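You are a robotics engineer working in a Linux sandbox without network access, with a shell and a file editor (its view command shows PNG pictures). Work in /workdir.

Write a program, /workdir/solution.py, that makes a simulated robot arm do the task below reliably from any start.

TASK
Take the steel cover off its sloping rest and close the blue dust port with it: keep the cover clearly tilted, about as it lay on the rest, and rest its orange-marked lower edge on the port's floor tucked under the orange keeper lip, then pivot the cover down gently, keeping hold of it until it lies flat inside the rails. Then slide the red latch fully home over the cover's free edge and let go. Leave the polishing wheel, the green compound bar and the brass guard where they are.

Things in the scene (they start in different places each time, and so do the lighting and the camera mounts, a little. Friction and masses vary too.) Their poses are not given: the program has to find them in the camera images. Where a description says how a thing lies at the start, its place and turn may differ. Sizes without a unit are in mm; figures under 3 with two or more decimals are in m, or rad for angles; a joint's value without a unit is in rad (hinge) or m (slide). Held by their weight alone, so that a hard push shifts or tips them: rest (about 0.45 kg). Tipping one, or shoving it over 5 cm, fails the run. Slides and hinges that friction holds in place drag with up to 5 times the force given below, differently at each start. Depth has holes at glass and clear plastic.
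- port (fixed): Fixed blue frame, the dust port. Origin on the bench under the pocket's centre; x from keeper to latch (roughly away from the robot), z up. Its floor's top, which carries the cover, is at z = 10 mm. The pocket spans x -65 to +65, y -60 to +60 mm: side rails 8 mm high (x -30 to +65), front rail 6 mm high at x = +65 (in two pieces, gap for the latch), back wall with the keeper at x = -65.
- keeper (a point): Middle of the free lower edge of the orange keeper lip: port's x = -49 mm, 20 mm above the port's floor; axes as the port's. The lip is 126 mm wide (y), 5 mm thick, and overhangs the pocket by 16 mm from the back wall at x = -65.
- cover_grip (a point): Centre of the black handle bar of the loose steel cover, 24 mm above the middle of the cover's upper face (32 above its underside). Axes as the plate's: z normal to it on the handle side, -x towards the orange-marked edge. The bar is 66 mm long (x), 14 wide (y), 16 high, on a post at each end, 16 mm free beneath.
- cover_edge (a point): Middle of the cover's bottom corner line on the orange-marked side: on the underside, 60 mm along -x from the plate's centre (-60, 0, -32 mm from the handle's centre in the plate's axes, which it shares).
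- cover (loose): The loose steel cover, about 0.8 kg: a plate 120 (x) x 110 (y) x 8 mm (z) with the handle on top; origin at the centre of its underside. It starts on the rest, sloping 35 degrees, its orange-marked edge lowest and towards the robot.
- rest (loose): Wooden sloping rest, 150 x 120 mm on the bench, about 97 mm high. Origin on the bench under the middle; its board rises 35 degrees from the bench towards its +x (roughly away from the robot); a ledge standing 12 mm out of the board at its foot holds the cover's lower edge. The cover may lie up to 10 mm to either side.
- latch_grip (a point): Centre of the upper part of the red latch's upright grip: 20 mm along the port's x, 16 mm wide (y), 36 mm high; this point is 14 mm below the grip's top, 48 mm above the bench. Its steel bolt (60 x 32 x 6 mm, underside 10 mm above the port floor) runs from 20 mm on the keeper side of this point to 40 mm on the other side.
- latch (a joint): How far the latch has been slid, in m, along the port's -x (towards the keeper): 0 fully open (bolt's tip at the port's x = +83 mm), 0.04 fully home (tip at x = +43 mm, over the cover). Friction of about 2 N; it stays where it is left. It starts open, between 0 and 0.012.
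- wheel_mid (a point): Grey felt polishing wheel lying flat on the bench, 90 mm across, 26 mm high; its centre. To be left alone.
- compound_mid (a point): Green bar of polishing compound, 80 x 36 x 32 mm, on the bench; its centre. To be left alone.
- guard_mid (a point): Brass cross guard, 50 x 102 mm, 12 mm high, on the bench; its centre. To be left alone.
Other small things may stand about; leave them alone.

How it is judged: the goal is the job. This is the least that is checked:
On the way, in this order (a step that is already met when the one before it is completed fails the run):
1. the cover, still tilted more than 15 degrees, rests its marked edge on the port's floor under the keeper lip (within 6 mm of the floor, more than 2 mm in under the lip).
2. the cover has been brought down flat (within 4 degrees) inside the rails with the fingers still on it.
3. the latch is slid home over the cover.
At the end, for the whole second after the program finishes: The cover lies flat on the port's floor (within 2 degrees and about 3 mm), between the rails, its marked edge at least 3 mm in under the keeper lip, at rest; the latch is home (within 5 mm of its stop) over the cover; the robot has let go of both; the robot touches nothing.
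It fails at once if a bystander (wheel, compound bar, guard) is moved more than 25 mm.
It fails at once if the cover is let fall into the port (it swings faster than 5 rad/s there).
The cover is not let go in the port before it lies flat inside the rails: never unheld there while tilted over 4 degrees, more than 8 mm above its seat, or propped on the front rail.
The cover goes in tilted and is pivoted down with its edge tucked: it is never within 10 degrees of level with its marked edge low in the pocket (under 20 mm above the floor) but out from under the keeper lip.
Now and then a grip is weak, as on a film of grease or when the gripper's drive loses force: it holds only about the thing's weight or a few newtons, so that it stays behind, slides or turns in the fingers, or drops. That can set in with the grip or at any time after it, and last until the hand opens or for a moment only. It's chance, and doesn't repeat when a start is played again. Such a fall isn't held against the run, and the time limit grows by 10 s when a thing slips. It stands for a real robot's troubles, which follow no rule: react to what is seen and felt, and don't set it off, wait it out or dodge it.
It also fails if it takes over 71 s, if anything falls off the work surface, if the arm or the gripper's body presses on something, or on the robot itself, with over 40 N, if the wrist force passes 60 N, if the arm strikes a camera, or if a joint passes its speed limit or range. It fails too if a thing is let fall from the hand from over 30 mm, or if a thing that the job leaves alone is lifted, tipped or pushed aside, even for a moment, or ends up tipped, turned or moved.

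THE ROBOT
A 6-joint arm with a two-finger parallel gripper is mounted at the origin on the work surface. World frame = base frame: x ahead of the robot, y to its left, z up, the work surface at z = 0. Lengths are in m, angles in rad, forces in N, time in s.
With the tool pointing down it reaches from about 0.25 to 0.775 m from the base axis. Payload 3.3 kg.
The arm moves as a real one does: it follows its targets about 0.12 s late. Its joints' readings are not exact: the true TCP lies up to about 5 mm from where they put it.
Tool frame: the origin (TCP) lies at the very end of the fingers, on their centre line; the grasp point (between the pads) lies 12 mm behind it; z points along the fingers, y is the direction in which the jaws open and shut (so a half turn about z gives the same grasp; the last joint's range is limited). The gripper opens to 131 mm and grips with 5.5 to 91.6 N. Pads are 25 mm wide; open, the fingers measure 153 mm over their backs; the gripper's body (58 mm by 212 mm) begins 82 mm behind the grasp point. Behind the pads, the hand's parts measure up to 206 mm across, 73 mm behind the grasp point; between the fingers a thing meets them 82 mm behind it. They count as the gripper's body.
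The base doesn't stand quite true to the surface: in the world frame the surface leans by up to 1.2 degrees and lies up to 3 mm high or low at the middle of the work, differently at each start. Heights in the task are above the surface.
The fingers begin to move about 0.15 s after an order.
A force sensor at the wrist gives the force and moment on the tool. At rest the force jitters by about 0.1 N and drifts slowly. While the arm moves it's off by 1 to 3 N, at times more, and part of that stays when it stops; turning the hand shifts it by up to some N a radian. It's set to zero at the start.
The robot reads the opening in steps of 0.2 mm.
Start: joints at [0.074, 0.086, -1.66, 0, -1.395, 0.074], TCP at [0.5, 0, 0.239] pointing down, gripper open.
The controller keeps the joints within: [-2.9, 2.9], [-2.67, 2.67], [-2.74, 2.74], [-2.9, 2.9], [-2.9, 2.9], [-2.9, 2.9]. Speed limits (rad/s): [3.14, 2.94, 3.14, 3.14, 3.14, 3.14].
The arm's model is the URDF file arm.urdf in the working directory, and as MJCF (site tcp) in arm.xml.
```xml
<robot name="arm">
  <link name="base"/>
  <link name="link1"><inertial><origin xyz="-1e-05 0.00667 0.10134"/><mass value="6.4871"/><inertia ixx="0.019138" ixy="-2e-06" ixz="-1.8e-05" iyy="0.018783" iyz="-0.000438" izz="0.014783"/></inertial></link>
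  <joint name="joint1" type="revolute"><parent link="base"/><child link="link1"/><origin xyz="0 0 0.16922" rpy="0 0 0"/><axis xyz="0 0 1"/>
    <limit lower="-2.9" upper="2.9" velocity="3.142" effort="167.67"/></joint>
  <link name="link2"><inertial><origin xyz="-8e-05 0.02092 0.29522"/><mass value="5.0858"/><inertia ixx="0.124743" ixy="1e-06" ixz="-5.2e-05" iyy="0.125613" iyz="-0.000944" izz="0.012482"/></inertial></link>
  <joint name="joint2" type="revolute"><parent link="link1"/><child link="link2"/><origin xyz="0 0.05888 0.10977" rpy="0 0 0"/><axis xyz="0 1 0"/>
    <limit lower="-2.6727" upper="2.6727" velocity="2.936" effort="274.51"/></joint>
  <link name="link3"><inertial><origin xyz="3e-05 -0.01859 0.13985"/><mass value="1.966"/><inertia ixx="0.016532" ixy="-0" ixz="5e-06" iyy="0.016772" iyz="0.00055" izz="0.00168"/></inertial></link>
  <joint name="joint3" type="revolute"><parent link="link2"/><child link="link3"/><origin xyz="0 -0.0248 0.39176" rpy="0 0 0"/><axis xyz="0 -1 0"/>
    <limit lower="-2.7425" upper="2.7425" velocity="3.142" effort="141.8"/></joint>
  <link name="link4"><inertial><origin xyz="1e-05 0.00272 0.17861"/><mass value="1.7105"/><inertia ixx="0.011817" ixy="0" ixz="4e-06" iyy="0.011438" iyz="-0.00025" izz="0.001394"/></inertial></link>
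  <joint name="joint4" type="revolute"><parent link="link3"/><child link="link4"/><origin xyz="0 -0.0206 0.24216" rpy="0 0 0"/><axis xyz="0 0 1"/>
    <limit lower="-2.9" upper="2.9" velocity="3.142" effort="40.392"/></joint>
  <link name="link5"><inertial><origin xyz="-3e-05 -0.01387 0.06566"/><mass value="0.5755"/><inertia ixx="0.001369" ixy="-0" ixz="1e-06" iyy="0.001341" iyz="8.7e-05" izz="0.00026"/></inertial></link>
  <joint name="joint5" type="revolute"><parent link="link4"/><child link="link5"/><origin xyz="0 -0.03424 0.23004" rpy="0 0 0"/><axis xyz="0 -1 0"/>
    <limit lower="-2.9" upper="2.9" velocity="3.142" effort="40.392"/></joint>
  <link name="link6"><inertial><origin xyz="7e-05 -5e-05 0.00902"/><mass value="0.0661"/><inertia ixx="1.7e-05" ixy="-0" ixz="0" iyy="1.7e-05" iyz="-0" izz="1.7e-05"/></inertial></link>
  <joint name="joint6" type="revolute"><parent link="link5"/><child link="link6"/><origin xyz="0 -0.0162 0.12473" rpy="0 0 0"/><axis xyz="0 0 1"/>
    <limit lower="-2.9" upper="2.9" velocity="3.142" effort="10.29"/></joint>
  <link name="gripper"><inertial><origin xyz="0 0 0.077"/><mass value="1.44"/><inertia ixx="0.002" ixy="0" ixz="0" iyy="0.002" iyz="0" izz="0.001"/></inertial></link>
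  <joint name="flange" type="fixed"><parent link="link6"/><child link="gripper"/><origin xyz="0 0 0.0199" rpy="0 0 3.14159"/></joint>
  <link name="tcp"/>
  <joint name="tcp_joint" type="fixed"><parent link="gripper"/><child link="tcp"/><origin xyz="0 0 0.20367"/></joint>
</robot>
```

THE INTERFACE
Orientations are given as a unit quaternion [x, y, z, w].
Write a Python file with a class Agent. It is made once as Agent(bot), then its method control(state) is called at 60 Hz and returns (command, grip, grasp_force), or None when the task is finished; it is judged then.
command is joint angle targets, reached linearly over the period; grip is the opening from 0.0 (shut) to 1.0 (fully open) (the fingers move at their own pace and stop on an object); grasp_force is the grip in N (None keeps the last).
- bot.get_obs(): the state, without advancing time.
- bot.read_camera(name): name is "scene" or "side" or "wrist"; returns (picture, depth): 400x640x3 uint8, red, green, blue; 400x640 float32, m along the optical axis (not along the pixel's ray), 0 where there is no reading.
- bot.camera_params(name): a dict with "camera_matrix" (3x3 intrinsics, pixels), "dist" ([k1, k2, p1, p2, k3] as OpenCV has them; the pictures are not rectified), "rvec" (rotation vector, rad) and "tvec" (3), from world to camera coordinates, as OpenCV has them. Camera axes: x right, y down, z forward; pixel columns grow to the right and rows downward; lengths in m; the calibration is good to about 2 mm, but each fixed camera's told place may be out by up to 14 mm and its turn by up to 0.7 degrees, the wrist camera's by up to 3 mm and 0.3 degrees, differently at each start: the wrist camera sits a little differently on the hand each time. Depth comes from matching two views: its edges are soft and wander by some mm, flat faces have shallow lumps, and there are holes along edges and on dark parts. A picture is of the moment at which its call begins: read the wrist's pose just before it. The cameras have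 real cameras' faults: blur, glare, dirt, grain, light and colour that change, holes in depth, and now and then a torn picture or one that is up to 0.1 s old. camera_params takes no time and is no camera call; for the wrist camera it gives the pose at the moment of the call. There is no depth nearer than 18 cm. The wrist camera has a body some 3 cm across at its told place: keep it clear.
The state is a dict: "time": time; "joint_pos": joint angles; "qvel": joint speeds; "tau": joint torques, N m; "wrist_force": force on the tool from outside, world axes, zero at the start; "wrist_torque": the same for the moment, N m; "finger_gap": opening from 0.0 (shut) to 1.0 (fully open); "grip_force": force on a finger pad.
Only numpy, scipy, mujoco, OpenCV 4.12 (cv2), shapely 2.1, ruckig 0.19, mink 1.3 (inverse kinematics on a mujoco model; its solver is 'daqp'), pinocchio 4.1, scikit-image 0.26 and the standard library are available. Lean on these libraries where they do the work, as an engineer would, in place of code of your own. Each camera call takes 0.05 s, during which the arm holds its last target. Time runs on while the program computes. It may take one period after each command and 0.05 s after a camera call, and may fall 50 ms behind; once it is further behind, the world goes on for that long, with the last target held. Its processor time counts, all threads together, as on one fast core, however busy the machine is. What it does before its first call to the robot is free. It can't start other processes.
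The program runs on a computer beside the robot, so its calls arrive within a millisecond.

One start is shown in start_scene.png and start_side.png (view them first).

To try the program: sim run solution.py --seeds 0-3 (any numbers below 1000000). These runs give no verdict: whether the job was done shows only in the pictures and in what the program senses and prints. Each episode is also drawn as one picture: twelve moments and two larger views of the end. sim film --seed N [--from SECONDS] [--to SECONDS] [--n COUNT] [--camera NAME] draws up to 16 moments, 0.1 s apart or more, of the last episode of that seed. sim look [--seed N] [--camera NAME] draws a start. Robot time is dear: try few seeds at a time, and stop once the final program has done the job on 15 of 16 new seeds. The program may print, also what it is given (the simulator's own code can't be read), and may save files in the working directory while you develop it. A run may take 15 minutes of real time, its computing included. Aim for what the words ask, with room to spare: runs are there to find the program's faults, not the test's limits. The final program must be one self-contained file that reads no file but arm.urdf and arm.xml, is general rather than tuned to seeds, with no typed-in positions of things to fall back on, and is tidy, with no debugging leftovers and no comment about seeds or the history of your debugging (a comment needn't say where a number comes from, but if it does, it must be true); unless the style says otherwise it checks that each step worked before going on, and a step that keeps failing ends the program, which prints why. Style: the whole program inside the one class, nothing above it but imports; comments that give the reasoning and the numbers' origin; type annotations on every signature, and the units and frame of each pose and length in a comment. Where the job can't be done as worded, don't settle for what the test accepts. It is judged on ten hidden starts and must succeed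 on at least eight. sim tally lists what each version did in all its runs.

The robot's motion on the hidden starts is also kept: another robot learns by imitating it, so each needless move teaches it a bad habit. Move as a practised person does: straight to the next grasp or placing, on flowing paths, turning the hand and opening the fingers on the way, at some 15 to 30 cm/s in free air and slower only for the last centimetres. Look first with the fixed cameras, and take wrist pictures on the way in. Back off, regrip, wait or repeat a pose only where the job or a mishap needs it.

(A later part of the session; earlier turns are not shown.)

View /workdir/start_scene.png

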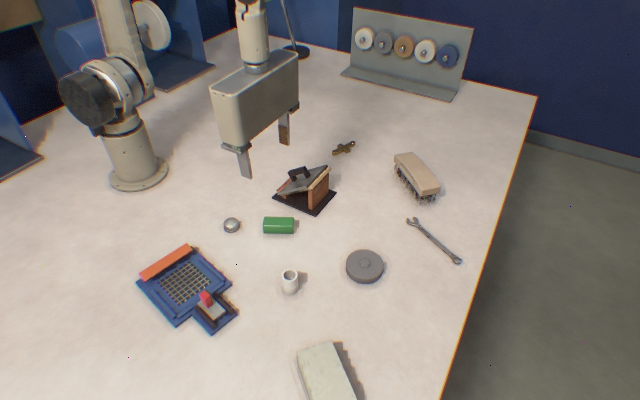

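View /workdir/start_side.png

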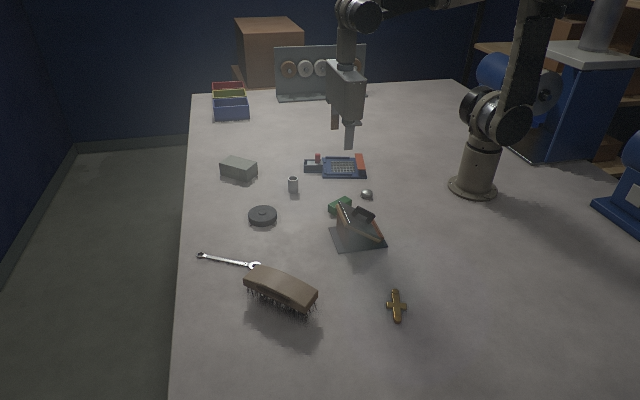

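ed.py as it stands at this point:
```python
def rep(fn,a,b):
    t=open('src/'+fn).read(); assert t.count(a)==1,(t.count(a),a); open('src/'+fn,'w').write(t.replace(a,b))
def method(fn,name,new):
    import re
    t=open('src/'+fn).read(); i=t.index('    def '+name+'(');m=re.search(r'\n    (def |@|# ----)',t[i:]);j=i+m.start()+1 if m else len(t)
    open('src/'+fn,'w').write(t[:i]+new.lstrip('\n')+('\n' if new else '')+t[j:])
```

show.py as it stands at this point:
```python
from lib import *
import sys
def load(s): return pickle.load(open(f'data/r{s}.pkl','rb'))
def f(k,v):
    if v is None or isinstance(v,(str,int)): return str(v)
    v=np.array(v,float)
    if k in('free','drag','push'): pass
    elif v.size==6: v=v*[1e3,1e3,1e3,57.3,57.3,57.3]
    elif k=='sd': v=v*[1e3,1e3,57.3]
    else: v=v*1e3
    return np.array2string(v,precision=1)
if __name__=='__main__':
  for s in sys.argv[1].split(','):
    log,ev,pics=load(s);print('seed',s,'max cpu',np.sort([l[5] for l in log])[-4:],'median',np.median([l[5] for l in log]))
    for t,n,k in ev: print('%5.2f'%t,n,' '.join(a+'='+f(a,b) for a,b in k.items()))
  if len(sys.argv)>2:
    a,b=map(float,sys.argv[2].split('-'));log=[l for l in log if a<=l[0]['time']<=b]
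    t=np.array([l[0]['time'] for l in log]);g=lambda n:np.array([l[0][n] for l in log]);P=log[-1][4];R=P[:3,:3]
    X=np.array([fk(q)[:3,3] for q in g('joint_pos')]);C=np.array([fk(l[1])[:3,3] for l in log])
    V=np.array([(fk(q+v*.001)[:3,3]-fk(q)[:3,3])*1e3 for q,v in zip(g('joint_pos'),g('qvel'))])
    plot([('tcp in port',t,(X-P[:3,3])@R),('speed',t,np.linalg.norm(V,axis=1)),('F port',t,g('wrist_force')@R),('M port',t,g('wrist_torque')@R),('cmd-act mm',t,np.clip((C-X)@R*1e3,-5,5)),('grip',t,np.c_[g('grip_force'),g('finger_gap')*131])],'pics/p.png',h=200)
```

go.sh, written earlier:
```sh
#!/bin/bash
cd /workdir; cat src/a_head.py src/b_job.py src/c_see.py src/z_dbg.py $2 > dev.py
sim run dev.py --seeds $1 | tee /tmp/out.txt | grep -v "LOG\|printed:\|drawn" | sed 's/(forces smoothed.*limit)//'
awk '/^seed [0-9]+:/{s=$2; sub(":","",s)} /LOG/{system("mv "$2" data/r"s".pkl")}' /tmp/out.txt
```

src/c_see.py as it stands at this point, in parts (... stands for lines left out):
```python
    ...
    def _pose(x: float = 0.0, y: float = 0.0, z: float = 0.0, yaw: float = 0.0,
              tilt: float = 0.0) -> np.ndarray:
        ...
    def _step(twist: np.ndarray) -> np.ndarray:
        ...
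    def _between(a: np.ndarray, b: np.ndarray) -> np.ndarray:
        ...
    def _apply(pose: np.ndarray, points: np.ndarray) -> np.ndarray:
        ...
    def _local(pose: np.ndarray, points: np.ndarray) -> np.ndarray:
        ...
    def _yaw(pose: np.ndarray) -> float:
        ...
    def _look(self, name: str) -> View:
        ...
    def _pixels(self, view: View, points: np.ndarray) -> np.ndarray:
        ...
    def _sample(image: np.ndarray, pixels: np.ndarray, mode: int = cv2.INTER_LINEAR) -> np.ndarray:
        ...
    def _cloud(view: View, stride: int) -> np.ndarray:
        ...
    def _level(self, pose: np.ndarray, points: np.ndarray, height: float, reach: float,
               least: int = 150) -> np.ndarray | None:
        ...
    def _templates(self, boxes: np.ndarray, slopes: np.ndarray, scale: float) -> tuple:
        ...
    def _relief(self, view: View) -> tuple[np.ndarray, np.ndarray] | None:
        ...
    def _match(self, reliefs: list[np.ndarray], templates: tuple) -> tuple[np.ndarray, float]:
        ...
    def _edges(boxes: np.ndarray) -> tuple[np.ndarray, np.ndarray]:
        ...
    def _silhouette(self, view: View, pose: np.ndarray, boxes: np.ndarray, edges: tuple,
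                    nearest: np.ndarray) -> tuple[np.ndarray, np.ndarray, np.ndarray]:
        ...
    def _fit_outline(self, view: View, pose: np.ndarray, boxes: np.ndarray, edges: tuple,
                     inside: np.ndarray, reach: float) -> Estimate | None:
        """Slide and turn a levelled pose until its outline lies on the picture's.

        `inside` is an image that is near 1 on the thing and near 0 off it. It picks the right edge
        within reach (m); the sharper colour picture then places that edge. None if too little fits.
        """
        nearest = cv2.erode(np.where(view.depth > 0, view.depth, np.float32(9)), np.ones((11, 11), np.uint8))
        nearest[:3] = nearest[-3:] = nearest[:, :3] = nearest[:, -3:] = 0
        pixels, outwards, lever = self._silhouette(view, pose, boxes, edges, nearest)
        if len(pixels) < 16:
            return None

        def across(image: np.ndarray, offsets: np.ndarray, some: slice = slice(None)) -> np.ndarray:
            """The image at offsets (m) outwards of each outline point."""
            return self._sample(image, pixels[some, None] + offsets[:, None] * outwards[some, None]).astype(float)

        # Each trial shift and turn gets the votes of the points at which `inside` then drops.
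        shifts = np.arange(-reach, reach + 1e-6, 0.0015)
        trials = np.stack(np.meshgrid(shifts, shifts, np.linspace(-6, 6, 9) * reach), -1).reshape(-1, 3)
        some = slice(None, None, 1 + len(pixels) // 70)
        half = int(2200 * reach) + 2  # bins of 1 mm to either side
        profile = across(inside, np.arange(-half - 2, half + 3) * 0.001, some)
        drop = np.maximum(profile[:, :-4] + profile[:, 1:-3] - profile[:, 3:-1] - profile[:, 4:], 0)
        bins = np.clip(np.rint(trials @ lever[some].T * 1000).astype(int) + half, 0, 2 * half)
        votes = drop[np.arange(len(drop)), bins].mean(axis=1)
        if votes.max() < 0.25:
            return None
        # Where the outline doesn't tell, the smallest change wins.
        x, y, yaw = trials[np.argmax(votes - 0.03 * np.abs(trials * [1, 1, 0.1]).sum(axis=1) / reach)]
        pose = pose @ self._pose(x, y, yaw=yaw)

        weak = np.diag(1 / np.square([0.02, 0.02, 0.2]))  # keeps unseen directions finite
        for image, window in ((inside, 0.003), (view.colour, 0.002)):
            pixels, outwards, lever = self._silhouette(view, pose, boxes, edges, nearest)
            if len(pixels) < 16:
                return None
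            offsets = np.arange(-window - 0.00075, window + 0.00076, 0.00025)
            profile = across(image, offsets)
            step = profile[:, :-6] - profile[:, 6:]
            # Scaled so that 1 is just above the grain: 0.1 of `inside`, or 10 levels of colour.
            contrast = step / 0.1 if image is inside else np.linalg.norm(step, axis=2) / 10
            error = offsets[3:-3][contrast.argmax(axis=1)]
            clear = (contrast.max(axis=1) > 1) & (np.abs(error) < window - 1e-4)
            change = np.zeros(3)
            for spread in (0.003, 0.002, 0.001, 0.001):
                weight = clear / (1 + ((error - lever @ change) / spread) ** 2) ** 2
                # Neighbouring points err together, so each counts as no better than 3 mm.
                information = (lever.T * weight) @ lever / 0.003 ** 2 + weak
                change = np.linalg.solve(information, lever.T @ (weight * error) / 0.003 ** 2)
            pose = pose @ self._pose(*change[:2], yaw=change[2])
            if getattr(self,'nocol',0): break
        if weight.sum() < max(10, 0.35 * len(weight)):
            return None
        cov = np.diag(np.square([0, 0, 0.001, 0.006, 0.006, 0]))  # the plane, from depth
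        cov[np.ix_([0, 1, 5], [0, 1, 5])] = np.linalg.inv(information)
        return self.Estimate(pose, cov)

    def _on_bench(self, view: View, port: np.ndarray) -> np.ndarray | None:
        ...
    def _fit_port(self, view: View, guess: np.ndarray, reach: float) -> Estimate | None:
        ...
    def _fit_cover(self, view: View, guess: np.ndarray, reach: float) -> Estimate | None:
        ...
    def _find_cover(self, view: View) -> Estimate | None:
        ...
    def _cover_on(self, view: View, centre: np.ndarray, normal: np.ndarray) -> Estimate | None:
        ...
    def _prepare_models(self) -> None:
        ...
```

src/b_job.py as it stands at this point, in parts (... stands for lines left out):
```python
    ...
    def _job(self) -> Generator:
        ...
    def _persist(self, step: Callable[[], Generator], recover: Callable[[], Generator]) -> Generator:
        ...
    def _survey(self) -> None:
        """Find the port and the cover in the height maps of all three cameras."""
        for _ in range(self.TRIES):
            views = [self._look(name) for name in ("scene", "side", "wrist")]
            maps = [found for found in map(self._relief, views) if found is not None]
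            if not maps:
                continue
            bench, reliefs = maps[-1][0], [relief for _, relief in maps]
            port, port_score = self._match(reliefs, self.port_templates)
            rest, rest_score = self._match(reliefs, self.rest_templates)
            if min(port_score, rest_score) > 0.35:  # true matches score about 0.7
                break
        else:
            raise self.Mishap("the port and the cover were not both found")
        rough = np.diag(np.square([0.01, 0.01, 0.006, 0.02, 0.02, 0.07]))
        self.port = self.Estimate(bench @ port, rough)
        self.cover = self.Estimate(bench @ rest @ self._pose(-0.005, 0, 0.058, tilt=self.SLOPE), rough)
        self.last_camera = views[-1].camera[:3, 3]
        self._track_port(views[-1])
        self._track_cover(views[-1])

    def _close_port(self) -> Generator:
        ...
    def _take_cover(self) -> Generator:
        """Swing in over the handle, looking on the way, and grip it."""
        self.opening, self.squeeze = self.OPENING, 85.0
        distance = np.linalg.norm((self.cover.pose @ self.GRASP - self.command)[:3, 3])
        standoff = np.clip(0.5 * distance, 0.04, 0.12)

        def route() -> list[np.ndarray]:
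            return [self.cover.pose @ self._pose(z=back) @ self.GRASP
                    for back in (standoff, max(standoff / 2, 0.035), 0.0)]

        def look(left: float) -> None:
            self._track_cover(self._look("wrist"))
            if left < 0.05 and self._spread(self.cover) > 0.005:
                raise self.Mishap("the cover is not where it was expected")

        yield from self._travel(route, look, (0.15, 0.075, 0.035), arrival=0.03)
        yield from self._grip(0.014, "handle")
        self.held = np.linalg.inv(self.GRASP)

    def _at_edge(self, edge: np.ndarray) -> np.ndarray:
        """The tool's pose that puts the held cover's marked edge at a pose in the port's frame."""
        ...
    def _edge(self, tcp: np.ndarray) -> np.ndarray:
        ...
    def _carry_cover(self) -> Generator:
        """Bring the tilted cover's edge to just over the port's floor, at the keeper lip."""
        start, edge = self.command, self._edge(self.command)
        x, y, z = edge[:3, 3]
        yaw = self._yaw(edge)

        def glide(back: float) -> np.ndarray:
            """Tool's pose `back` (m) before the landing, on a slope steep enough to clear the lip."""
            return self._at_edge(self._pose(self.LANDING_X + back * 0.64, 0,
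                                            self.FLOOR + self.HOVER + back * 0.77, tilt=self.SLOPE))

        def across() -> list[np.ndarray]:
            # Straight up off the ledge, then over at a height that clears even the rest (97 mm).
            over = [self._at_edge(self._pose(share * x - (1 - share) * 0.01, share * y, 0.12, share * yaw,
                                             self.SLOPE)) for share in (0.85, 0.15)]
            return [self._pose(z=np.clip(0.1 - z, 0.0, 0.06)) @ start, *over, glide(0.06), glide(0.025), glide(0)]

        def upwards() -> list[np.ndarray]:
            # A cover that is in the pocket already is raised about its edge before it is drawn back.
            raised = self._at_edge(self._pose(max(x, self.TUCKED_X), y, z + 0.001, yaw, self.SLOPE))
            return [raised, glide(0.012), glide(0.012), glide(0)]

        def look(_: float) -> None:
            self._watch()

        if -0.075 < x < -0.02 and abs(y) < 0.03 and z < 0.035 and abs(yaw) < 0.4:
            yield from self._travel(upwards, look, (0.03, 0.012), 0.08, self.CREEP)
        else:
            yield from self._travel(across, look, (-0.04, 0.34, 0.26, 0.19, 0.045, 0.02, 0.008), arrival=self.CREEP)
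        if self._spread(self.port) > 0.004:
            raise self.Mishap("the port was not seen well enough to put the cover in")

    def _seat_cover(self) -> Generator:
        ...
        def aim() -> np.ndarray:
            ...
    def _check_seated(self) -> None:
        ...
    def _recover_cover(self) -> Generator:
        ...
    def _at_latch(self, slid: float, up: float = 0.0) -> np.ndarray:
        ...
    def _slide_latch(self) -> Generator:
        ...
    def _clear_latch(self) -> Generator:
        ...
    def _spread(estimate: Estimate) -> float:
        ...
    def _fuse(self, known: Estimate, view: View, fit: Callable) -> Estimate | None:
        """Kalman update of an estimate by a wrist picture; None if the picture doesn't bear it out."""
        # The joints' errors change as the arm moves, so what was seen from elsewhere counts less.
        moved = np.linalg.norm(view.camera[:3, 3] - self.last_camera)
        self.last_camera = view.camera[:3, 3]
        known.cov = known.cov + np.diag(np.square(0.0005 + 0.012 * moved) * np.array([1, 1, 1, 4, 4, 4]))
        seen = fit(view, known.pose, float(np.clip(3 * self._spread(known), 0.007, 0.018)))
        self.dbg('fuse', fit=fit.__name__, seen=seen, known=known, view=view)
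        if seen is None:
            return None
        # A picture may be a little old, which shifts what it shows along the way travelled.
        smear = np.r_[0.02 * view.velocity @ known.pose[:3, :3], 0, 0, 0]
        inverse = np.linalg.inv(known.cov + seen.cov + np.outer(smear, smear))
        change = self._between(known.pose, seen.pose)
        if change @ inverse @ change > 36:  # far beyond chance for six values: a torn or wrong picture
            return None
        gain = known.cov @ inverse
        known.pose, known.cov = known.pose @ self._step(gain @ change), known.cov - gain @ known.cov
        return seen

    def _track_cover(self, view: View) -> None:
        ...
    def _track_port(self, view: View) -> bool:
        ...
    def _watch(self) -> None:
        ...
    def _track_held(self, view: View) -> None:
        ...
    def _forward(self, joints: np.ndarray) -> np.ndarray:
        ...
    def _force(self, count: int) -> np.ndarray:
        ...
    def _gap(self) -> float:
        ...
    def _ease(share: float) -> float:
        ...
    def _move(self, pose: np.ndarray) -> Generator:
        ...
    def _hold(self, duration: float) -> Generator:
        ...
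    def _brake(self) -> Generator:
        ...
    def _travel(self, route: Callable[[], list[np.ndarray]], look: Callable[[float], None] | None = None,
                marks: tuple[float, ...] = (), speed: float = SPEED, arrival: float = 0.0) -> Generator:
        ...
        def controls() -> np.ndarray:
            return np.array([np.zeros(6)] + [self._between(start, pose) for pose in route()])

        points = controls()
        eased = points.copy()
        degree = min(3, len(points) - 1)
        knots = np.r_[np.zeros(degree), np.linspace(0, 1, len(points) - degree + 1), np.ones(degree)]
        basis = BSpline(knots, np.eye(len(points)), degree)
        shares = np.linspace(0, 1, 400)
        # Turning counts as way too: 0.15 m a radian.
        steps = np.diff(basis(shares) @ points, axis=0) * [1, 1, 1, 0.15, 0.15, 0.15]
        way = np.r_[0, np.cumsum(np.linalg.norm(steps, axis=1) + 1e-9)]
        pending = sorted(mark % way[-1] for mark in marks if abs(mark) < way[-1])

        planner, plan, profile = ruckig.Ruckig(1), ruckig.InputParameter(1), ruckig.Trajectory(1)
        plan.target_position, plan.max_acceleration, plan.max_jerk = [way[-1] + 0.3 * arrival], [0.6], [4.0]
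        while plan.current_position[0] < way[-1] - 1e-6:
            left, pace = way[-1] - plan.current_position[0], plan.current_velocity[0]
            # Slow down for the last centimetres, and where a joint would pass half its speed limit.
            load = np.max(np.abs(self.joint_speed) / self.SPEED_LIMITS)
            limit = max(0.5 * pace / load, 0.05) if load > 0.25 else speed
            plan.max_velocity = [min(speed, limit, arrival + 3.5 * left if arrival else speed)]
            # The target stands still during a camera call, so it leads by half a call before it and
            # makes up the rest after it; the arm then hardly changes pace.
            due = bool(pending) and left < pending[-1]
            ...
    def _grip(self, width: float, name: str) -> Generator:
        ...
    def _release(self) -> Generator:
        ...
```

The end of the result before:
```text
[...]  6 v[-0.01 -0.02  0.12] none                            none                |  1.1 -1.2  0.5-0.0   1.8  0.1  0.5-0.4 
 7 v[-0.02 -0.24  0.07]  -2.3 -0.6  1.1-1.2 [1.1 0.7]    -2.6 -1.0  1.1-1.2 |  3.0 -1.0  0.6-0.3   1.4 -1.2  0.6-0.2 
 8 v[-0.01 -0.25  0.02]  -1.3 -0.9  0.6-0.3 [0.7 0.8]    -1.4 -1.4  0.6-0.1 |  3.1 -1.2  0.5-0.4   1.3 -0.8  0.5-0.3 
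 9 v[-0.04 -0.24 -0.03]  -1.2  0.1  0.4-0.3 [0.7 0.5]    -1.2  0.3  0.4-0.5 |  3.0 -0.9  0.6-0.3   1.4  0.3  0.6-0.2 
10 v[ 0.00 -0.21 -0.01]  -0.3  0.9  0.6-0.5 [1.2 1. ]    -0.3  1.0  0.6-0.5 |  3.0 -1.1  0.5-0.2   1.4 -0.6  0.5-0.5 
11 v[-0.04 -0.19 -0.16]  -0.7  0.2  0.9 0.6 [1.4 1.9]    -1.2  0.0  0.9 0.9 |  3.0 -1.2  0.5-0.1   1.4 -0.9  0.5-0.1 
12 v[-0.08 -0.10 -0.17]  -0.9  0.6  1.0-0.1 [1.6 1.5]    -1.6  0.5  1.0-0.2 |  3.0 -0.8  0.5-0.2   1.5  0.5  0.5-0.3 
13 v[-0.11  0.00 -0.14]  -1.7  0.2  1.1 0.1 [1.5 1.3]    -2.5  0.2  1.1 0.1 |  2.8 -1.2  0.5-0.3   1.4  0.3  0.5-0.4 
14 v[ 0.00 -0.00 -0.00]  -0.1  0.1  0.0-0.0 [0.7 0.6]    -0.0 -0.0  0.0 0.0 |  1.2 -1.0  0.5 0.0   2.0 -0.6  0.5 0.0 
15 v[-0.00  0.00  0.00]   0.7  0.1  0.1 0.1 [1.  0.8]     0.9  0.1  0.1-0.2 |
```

```bash
cd /workdir; cat > e3.py <<'E'
from ed import *
t=open('src/c_see.py').read()
i=t.index('        for image, window in ((inside');j=t.index('        if weight.sum() < max(10')
t=t[:i]+'''        for window in (0.003, 0.002):
            pixels, outwards, lever = self._silhouette(view, pose, boxes, edges, nearest)
            if len(pixels) < 16:
                return None
            offsets = np.arange(-window - 0.00075, window + 0.00076, 0.00025)
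            region, colour = across(inside, offsets), across(view.colour, offsets)
            # Scaled so that 1 is just above the grain: 0.1 of `inside`, or 10 levels of colour.
            contrast = np.vstack([(region[:, :-6] - region[:, 6:]) / 0.1,
                                  np.linalg.norm(colour[:, :-6] - colour[:, 6:], axis=2) / 10])
            lever = np.vstack([lever, lever])
            peak = np.maximum(contrast - 0.8 * contrast.max(axis=1, keepdims=True), 1e-9)
            error = peak @ offsets[3:-3] / peak.sum(axis=1)
            clear = (contrast.max(axis=1) > 1) & (np.abs(error) < window - 0.0003)
            change = np.zeros(3)
            for spread in (0.004, 0.002, 0.002):
                weight = clear / (1 + ((error - lever @ change) / spread) ** 2) ** 2
                # Neighbouring points err together, so each counts as no better than 4 mm.
                information = (lever.T * weight) @ lever / 0.004 ** 2 + weak
                change = np.linalg.solve(information, lever.T @ (weight * error) / 0.004 ** 2)
            pose = pose @ self._pose(*change[:2], yaw=change[2])
'''+t[j:].replace('max(10, 0.35','max(18, 0.35')
t=t.replace("within reach (m); the sharper colour picture then places that edge.","within reach (m), and together with the colour picture then places it.")
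open('src/c_see.py','w').write(t)
rep('b_job.py','''        self._track_port(views[-1])
        self._track_cover(views[-1])
''','''        self._track_port(views[-1])
''')
rep('b_job.py','float(np.clip(3 * self._spread(known), 0.007, 0.018))','float(np.clip(3 * self._spread(known), 0.012, 0.021))')
rep('b_job.py','''        if change @ inverse @ change > 36:  # far beyond chance for six values: a torn or wrong picture
            return None
''','''        if change @ inverse @ change > 20:  # beyond chance for six values
            # Either the picture or the estimate is wrong; a second picture like it will be believed.
            known.cov = known.cov + 0.25 * np.outer(change, change)
            return None
''')
rep('b_job.py','''            limit = max(0.5 * pace / load, 0.05) if load > 0.25 else speed
            plan.max_velocity = [min(speed, limit, arrival + 3.5 * left if arrival else speed)]
''','''            limit = max(0.5 * pace / load, 0.05) if load > 0.25 else speed
            if arrival:  # braking at 0.45 m/s^2, which fades out so that the arm doesn't overshoot
                limit = min(limit, arrival + np.sqrt(0.9 * max(left - 0.06 * pace, 0) + 0.09 ** 2) - 0.09)
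            plan.max_velocity = [min(speed, limit)]
''')
rep('b_job.py','(0.15, 0.075, 0.035), arrival=0.03)','(0.15, 0.08, 0.04), arrival=0.025)')
rep('b_job.py','0.19, 0.045, 0.02, 0.008)','0.19, 0.035, 0.017, 0.007)')
rep('b_job.py','            known.cov = known.cov + 0.25','            self.dbg("rejected")\n            known.cov = known.cov + 0.25')
E
python e3.py; ./go.sh 0,1,4,6; python show.py 0,1,6,4 0-99
```

View /workdir/pics/p.png

```text
seed 0: ran (14.58 s, 0.13 s of it while the program computed)
  peaks : {'wrist_N': 21.5, 'joint_speed': 0.59}
    The port is closed and latched.
seed 1: ran (14.83 s, 0.07 s of it while the program computed)
  peaks : {'wrist_N': 20.18, 'joint_speed': 0.56}
    The port is closed and latched.
seed 4: ran (16.47 s, 0.12 s of it while the program computed)
  peaks : {'wrist_N': 20.8, 'joint_speed': 0.56}
    3.3 s: the cover slipped out of the fingers
    The port is closed and latched.
seed 6: ran (14.34 s, 0.06 s of it while the program computed)
  peaks : {'wrist_N': 19.61, 'joint_speed': 0.57}
    The port is closed and latched.
4 run
seed 0 max cpu [0.0247 0.025  0.0259 0.1374] median 0.0
 0.00 fuse fit=_fit_port d=[ 0.3  3.4 -0.  -0.   0.  -1.6] sd=[0.5 0.3 0.3] pic=2
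 1.40 fuse fit=_fit_cover d=[ 3.   1.3  1.4 -0.3  0.1 -0.6] sd=[0.6 0.5 0.6] pic=3
 1.68 fuse fit=_fit_cover d=[ 0.1  0.3  0.3 -0.1  0.1 -0.6] sd=[0.5 0.4 0.6] pic=4
 1.93 fuse fit=_fit_cover d=[ 0.6  0.3  0.5 -0.2 -0.1 -0.2] sd=[0.6 0.5 0.7] pic=5
 3.57 held slip=[-0.1 -1.3  0.6 -0.  -0.   0.1]
 3.57 fuse fit=_fit_port d=None sd=None pic=6
 4.18 held slip=[-0.2 -1.4  0.6  0.   0.   0.3]
 4.18 fuse fit=_fit_port d=[-1.  -0.7 -0.4  0.  -0.   0.8] sd=[0.9 0.9 0.5] pic=7
 4.57 held slip=[-0.3 -1.1  0.5 -0.1 -0.1  0.2]
 4.57 fuse fit=_fit_port d=[ 0.5 -2.3 -0.7 -0.1 -0.   0.5] sd=[1.1 1.3 0.8] pic=8
 4.92 held slip=[-0.5 -1.   0.6 -0.1 -0.   0.1]
 4.92 fuse fit=_fit_port d=[ 0.7 -2.5 -0.5 -0.1 -0.   0.3] sd=[2.1 1.9 1.9] pic=9
 5.68 held slip=[-0.4 -1.2  0.6 -0.1 -0.   0. ]
 5.68 fuse fit=_fit_port d=[ 0.4 -3.3  0.5 -0.1  0.   0.1] sd=[1.3 1.4 0.7] pic=10
 5.92 held slip=[-0.4 -0.9  0.6 -0.  -0.1 -0. ]
 5.92 fuse fit=_fit_port d=[ 0.4 -0.2  0.6 -0.1 -0.  -0.1] sd=[1.2 0.9 0.5] pic=11
 6.10 held slip=[-0.5 -1.   0.5 -0.  -0.1  0.2]
 6.10 fuse fit=_fit_port d=[ 0.   0.1  0.1 -0.  -0.  -0.1] sd=[1.1 0.8 0.5] pic=12
 7.00 touch height=0.4 free=[ 2.2 -0.  -5.9]
 7.52 held slip=[-0.4 -1.1  0.6 -0.1 -0.   0.4]
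 7.52 fuse fit=_fit_port d=[ 0.2  0.2  0.2 -0.  -0.  -0.2] sd=[0.6 0.6 0.3] pic=13
 8.07 held slip=[ 0.3 -1.   0.3 -0.2 -0.7 -0. ]
 8.07 fuse fit=_fit_port d=[-0.   0.5  0.4 -0.  -0.  -0.2] sd=[0.6 0.6 0.3] pic=14
 8.52 held slip=[-0.1 -1.2  0.4 -0.1 -0.5  0.5]
 8.52 fuse fit=_fit_port d=[ 0.3  0.8  1.   0.1 -0.  -0.2] sd=[0.6 0.5 0.3] pic=15
 9.25 pivoted give=[2.8 0.  0.8]
 9.25 pressed depth=0.
 9.25 fuse fit=_fit_port d=[-0.4  0.6  1.4  0.1 -0.  -0.2] sd=[0.6 0.5 0.4] pic=16
 9.25 seated offset=[ 0.   0.  10.1  0.   0.  -0. ]
11.98 latched slid=46.9 left=-0.5 drag=11.7 give=[ 0.   2.3 -1.2]
13.17 fuse fit=_fit_port d=[-0.5  0.8 -0.   0.1 -0.  -0. ] sd=[0.7 0.6 0.4] pic=17
13.17 latch seen latch=38.1
seed 1 max cpu [0.0285 0.0288 0.0296 0.1381] median 0.0
 0.00 fuse fit=_fit_port d=[-2.1  0.2  0.   0.  -0.   0.3] sd=[0.4 0.3 0.3] pic=2
 1.45 fuse fit=_fit_cover d=[ 0.8 -1.2  0.4  0.5  0.2  0.7] sd=[0.5 0.4 0.6] pic=3
 1.75 fuse fit=_fit_cover d=[ 0.6 -0.  -0.1 -0.2 -0.2 -0.1] sd=[0.6 0.6 0.9] pic=4
 1.98 fuse fit=_fit_cover d=[ 0.2  0.2 -0.  -0.1  0.1 -0.7] sd=[0.6 0.6 0.8] pic=5
 3.70 held slip=[ 0.9  1.6 -1.  -0.1  0.  -0.1]
 3.70 fuse fit=_fit_port d=None sd=None pic=6
 4.27 held slip=[ 0.9  1.7 -1.  -0.  -0.2 -0. ]
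 4.27 fuse fit=_fit_port d=[ 0.7 -0.9  0.2 -0.1  0.1 -0.5] sd=[0.7 1.  0.5] pic=7
 4.60 held slip=[ 0.8  1.6 -1.  -0.1 -0.1  0.1]
 4.60 fuse fit=_fit_port d=[-0.1  0.9 -0.3 -0.   0.  -0.4] sd=[0.5 0.7 0.4] pic=8
 4.98 held slip=[ 0.6  1.5 -1.  -0.1 -0.1  0.4]
 4.98 fuse fit=_fit_port d=[ 0.1  0.8 -0.2  0.  -0.  -0.2] sd=[1.2 1.2 0.7] pic=9
 5.83 held slip=[ 0.5  1.5 -1.  -0.  -0.   0.2]
 5.83 fuse fit=_fit_port d=[-1.1 -0.3  0.1  0.  -0.1  0.4] sd=[1.1 1.2 0.6] pic=10
 6.03 held slip=[ 0.4  1.7 -1.  -0.1 -0.1 -0.1]
 6.03 fuse fit=_fit_port d=[-0.4 -0.3 -0.1  0.  -0.   0.2] sd=[1.1 1.  0.5] pic=11
 6.32 held slip=[ 0.5  1.9 -1.1 -0.  -0.2 -0.2]
 6.32 fuse fit=_fit_port d=[ 0.2 -0.2 -0.1  0.  -0.   0.1] sd=[1.1 0.9 0.5] pic=12
 7.23 touch height=-0.6 free=[-1.4  0.9 -7.1]
 7.75 held slip=[ 0.2  1.9 -1.  -0.   0.   0.3]
 7.75 fuse fit=_fit_port d=[-0.1 -0.1 -0.1  0.  -0.   0.2] sd=[0.6 0.6 0.3] pic=13
 8.30 held slip=[ 0.5  1.5 -1.1 -0.  -0.4  0.7]
 8.30 fuse fit=_fit_port d=[ 0.1 -0.2  0.1  0.  -0.   0.1] sd=[0.6 0.5 0.3] pic=14
 8.75 held slip=[ 0.3  1.6 -1.1 -0.1 -0.3  0.5]
 8.75 fuse fit=_fit_port d=[ 0.5 -0.1  0.5  0.  -0.  -0. ] sd=[0.6 0.5 0.3] pic=15
 9.48 pivoted give=[ 2.7  0.  -0.2]
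 9.50 pressed depth=0.2
 9.50 fuse fit=_fit_port d=[ 0.1 -0.2  0.8  0.1  0.  -0. ] sd=[0.6 0.5 0.4] pic=16
 9.50 seated offset=[ 0.   0.  10.  -0.  -0.1  0. ]
12.30 latched slid=45.4 left=-0.3 drag=7.1 give=[ 0.  -2.4 -0.6]
13.48 fuse fit=_fit_port d=[ 4.2 -0.1  0.3  0.  -0.   0.1] sd=[0.6 0.5 0.4] pic=17
13.48 latch seen latch=42.4
seed 6 max cpu [0.0255 0.0271 0.0297 0.1226] median 0.0
 0.00 fuse fit=_fit_port d=[-2.9 -4.7 -0.2 -0.   0.   0.8] sd=[0.4 0.3 0.2] pic=2
 1.26 fuse fit=_fit_cover d=[-0.8  1.   3.  -0.9  0.2 -1.6] sd=[0.6 0.5 0.6] pic=3
 1.54 fuse fit=_fit_cover d=[ 0.5  0.5  0.3  0.  -0.2 -0. ] sd=[0.6 0.4 0.6] pic=4
 1.79 fuse fit=_fit_cover d=[ 0.2  0.6  0.5 -0.1 -0.1  0.2] sd=[0.6 0.5 0.7] pic=5
 3.24 held slip=[ 1.1 -1.3  1.1 -0.  -0.   0.3]
 3.24 fuse fit=_fit_port d=None sd=None pic=6
 3.94 held slip=[ 1.4 -1.1  1.1 -0.   0.1  0.1]
 3.94 fuse fit=_fit_port d=[-0.9 -0.1 -0.6 -0.  -0.   0.3] sd=[0.9 0.9 0.6] pic=7
 4.26 held slip=[ 1.3 -1.2  1.  -0.1 -0.2  0. ]
 4.26 fuse fit=_fit_port d=[ 0.3 -2.6 -0.6 -0.1 -0.   0.6] sd=[0.8 1.4 0.8] pic=8
 4.54 held slip=[ 1.3 -1.2  1.1 -0.1 -0.1 -0. ]
 4.54 fuse fit=_fit_port d=[ 0.5 -3.6 -0.1 -0.1  0.   0.6] sd=[1.2 1.2 1. ] pic=9
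 5.31 held slip=[ 1.2 -1.   1.  -0.1 -0.2 -0.3]
 5.31 fuse fit=_fit_port d=[ 0.  -3.1  1.  -0.1  0.  -0. ] sd=[1.2 1.5 0.7] pic=10
 5.53 held slip=[ 1.1 -0.9  1.  -0.1 -0.1 -0.1]
 5.53 fuse fit=_fit_port d=[ 0.4 -0.1  0.6 -0.   0.  -0.2] sd=[1.2 0.9 0.5] pic=11
 5.84 held slip=[ 0.9 -0.9  1.  -0.1 -0.1 -0.3]
 5.84 fuse fit=_fit_port d=[ 0.4  0.2  0.2 -0.   0.  -0.2] sd=[1.1 0.8 0.4] pic=12
 6.72 touch height=0. free=[ 0.8 -0.2 -6.4]
 7.24 held slip=[ 1.3 -1.   1.1  0.   0.1  0.2]
 7.24 fuse fit=_fit_port d=[-0.2  0.3  0.1 -0.   0.  -0.2] sd=[0.6 0.6 0.3] pic=13
 7.79 held slip=[ 1.7 -1.2  0.8 -0.2 -0.9 -0.1]
 7.79 fuse fit=_fit_port d=[ 0.3  0.4  0.4  0.  -0.  -0.1] sd=[0.6 0.6 0.3] pic=14
 8.24 held slip=[ 1.3 -1.2  0.7 -0.3 -0.9 -0.4]
 8.24 fuse fit=_fit_port d=[ 0.7  0.7  0.8  0.   0.  -0.1] sd=[0.6 0.5 0.3] pic=15
 8.97 pivoted give=[2.9 0.  0.7]
 9.09 pressed depth=1.4
 9.09 fuse fit=_fit_port d=[ 0.5  0.8  1.   0.1 -0.  -0.3] sd=[0.6 0.5 0.4] pic=16
 9.09 seated offset=[ 0.  0. 10. -0. -0.  0.]
11.81 latched slid=42.5 left=-0.3 drag=3.7 give=[ 0.   2.6 -0.3]
12.99 fuse fit=_fit_port d=[-0.9  0.2  0.   0.1 -0.   0.1] sd=[0.7 0.6 0.4] pic=17
12.99 latch seen latch=37.7
seed 4 max cpu [0.0248 0.026  0.0285 0.1317] median 0.0
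 0.00 fuse fit=_fit_port d=[ 2.2  1.2 -0.  -0.  -0.   0.7] sd=[0.4 0.3 0.3] pic=2
 1.17 fuse fit=_fit_cover d=[1.7 1.6 0.7 1.8 0.  2.2] sd=[0.5 0.5 0.7] pic=3
 1.47 fuse fit=_fit_cover d=[ 0.9  0.5  0.1  0.2 -0.   0.2] sd=[0.6 0.4 0.6] pic=4
 1.70 fuse fit=_fit_cover d=[-0.3  0.4  0.3 -0.   0.  -0.2] sd=[0.6 0.6 0.8] pic=5
 3.20 held slip=[-11.7  -0.5 -17.3  -0.2   0.1  -0.3]
 3.20 fuse fit=_fit_port d=None sd=None pic=6
 4.17 fuse fit=_fit_cover d=[-0.  -0.1 -0.1  0.1 -0.2  0.3] sd=[0.6 0.9 1. ] pic=8
 4.42 fuse fit=_fit_cover d=[ 0.1  0.1 -0.   0.1 -0.1 -0.4] sd=[0.6 0.7 0.9] pic=9
 5.58 held slip=[ 0.5 -0.3 -0.2 -0.1 -0.1 -0.4]
 5.58 fuse fit=_fit_port d=None sd=None pic=10
 5.97 held slip=[ 0.4  0.1 -0.1 -0.1  0.  -0.5]
 5.97 fuse fit=_fit_port d=[ 0.7 -0.3  0.1 -0.1  0.   0.8] sd=[1.  0.9 0.6] pic=11
 6.28 held slip=[ 0.7 -0.1 -0.2 -0.1 -0.1 -0.4]
 6.28 fuse fit=_fit_port d=[ 0.6 -1.8  0.1 -0.   0.   0.2] sd=[0.8 1.3 0.7] pic=12
 6.57 held slip=[ 0.8 -0.3 -0.2 -0.1 -0.1 -0.1]
 6.57 fuse fit=_fit_port d=[ 0.3 -2.5  0.  -0.1  0.   0.1] sd=[1.2 1.2 0.9] pic=13
 7.33 held slip=[ 0.7 -0.4 -0.2 -0.2  0.   0.1]
 7.33 fuse fit=_fit_port d=[ 0.2 -0.4  1.  -0.1  0.  -0.9] sd=[1.1 2.  0.9] pic=14
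 7.55 held slip=[ 0.7 -0.1 -0.1 -0.1 -0.  -0.1]
 7.55 fuse fit=_fit_port d=[ 0.3 -0.8  0.6 -0.1 -0.   0. ] sd=[1.1 1.  0.5] pic=15
 7.80 held slip=[ 0.6  0.  -0.2 -0.1 -0.1 -0.2]
 7.80 fuse fit=_fit_port d=[-1.4 -0.2  0.1 -0.  -0.  -0.1] sd=[1.1 0.9 0.5] pic=16
 8.63 touch height=-0.4 free=[-1.3  0.7 -9.7]
 9.15 held slip=[ 0.5  0.1 -0.1 -0.1  0.1 -0.5]
 9.15 fuse fit=_fit_port d=[ 1.1  0.3  0.  -0.   0.  -0.1] sd=[0.6 0.6 0.4] pic=17
 9.70 held slip=[ 1.4 -0.  -0.3 -0.1 -0.6 -0.4]
 9.70 fuse fit=_fit_port d=[ 0.2  0.5 -0.1  0.   0.  -0.1] sd=[0.6 0.6 0.3] pic=18
10.15 held slip=[ 1.2 -0.2 -0.5 -0.2 -0.8 -0.6]
10.15 fuse fit=_fit_port d=[-0.   0.7 -0.1  0.1 -0.  -0.1] sd=[0.6 0.5 0.3] pic=19
10.88 pivoted give=[2.9 0.  0.5]
11.07 pressed depth=2.2
11.07 fuse fit=_fit_port d=[-0.9  0.7  0.2  0.1 -0.  -0.2] sd=[0.6 0.5 0.4] pic=20
11.07 seated offset=[ 0.   0.   9.9 -0.  -0.1  0. ]
13.88 latched slid=46.6 left=-0.4 drag=9. give=[ 0.   2.7 -1.1]
15.07 fuse fit=_fit_port d=[-0.6  0.   0.1  0.1  0.   0.1] sd=[0.7 0.6 0.4] pic=21
15.07 latch seen latch=38.3
```

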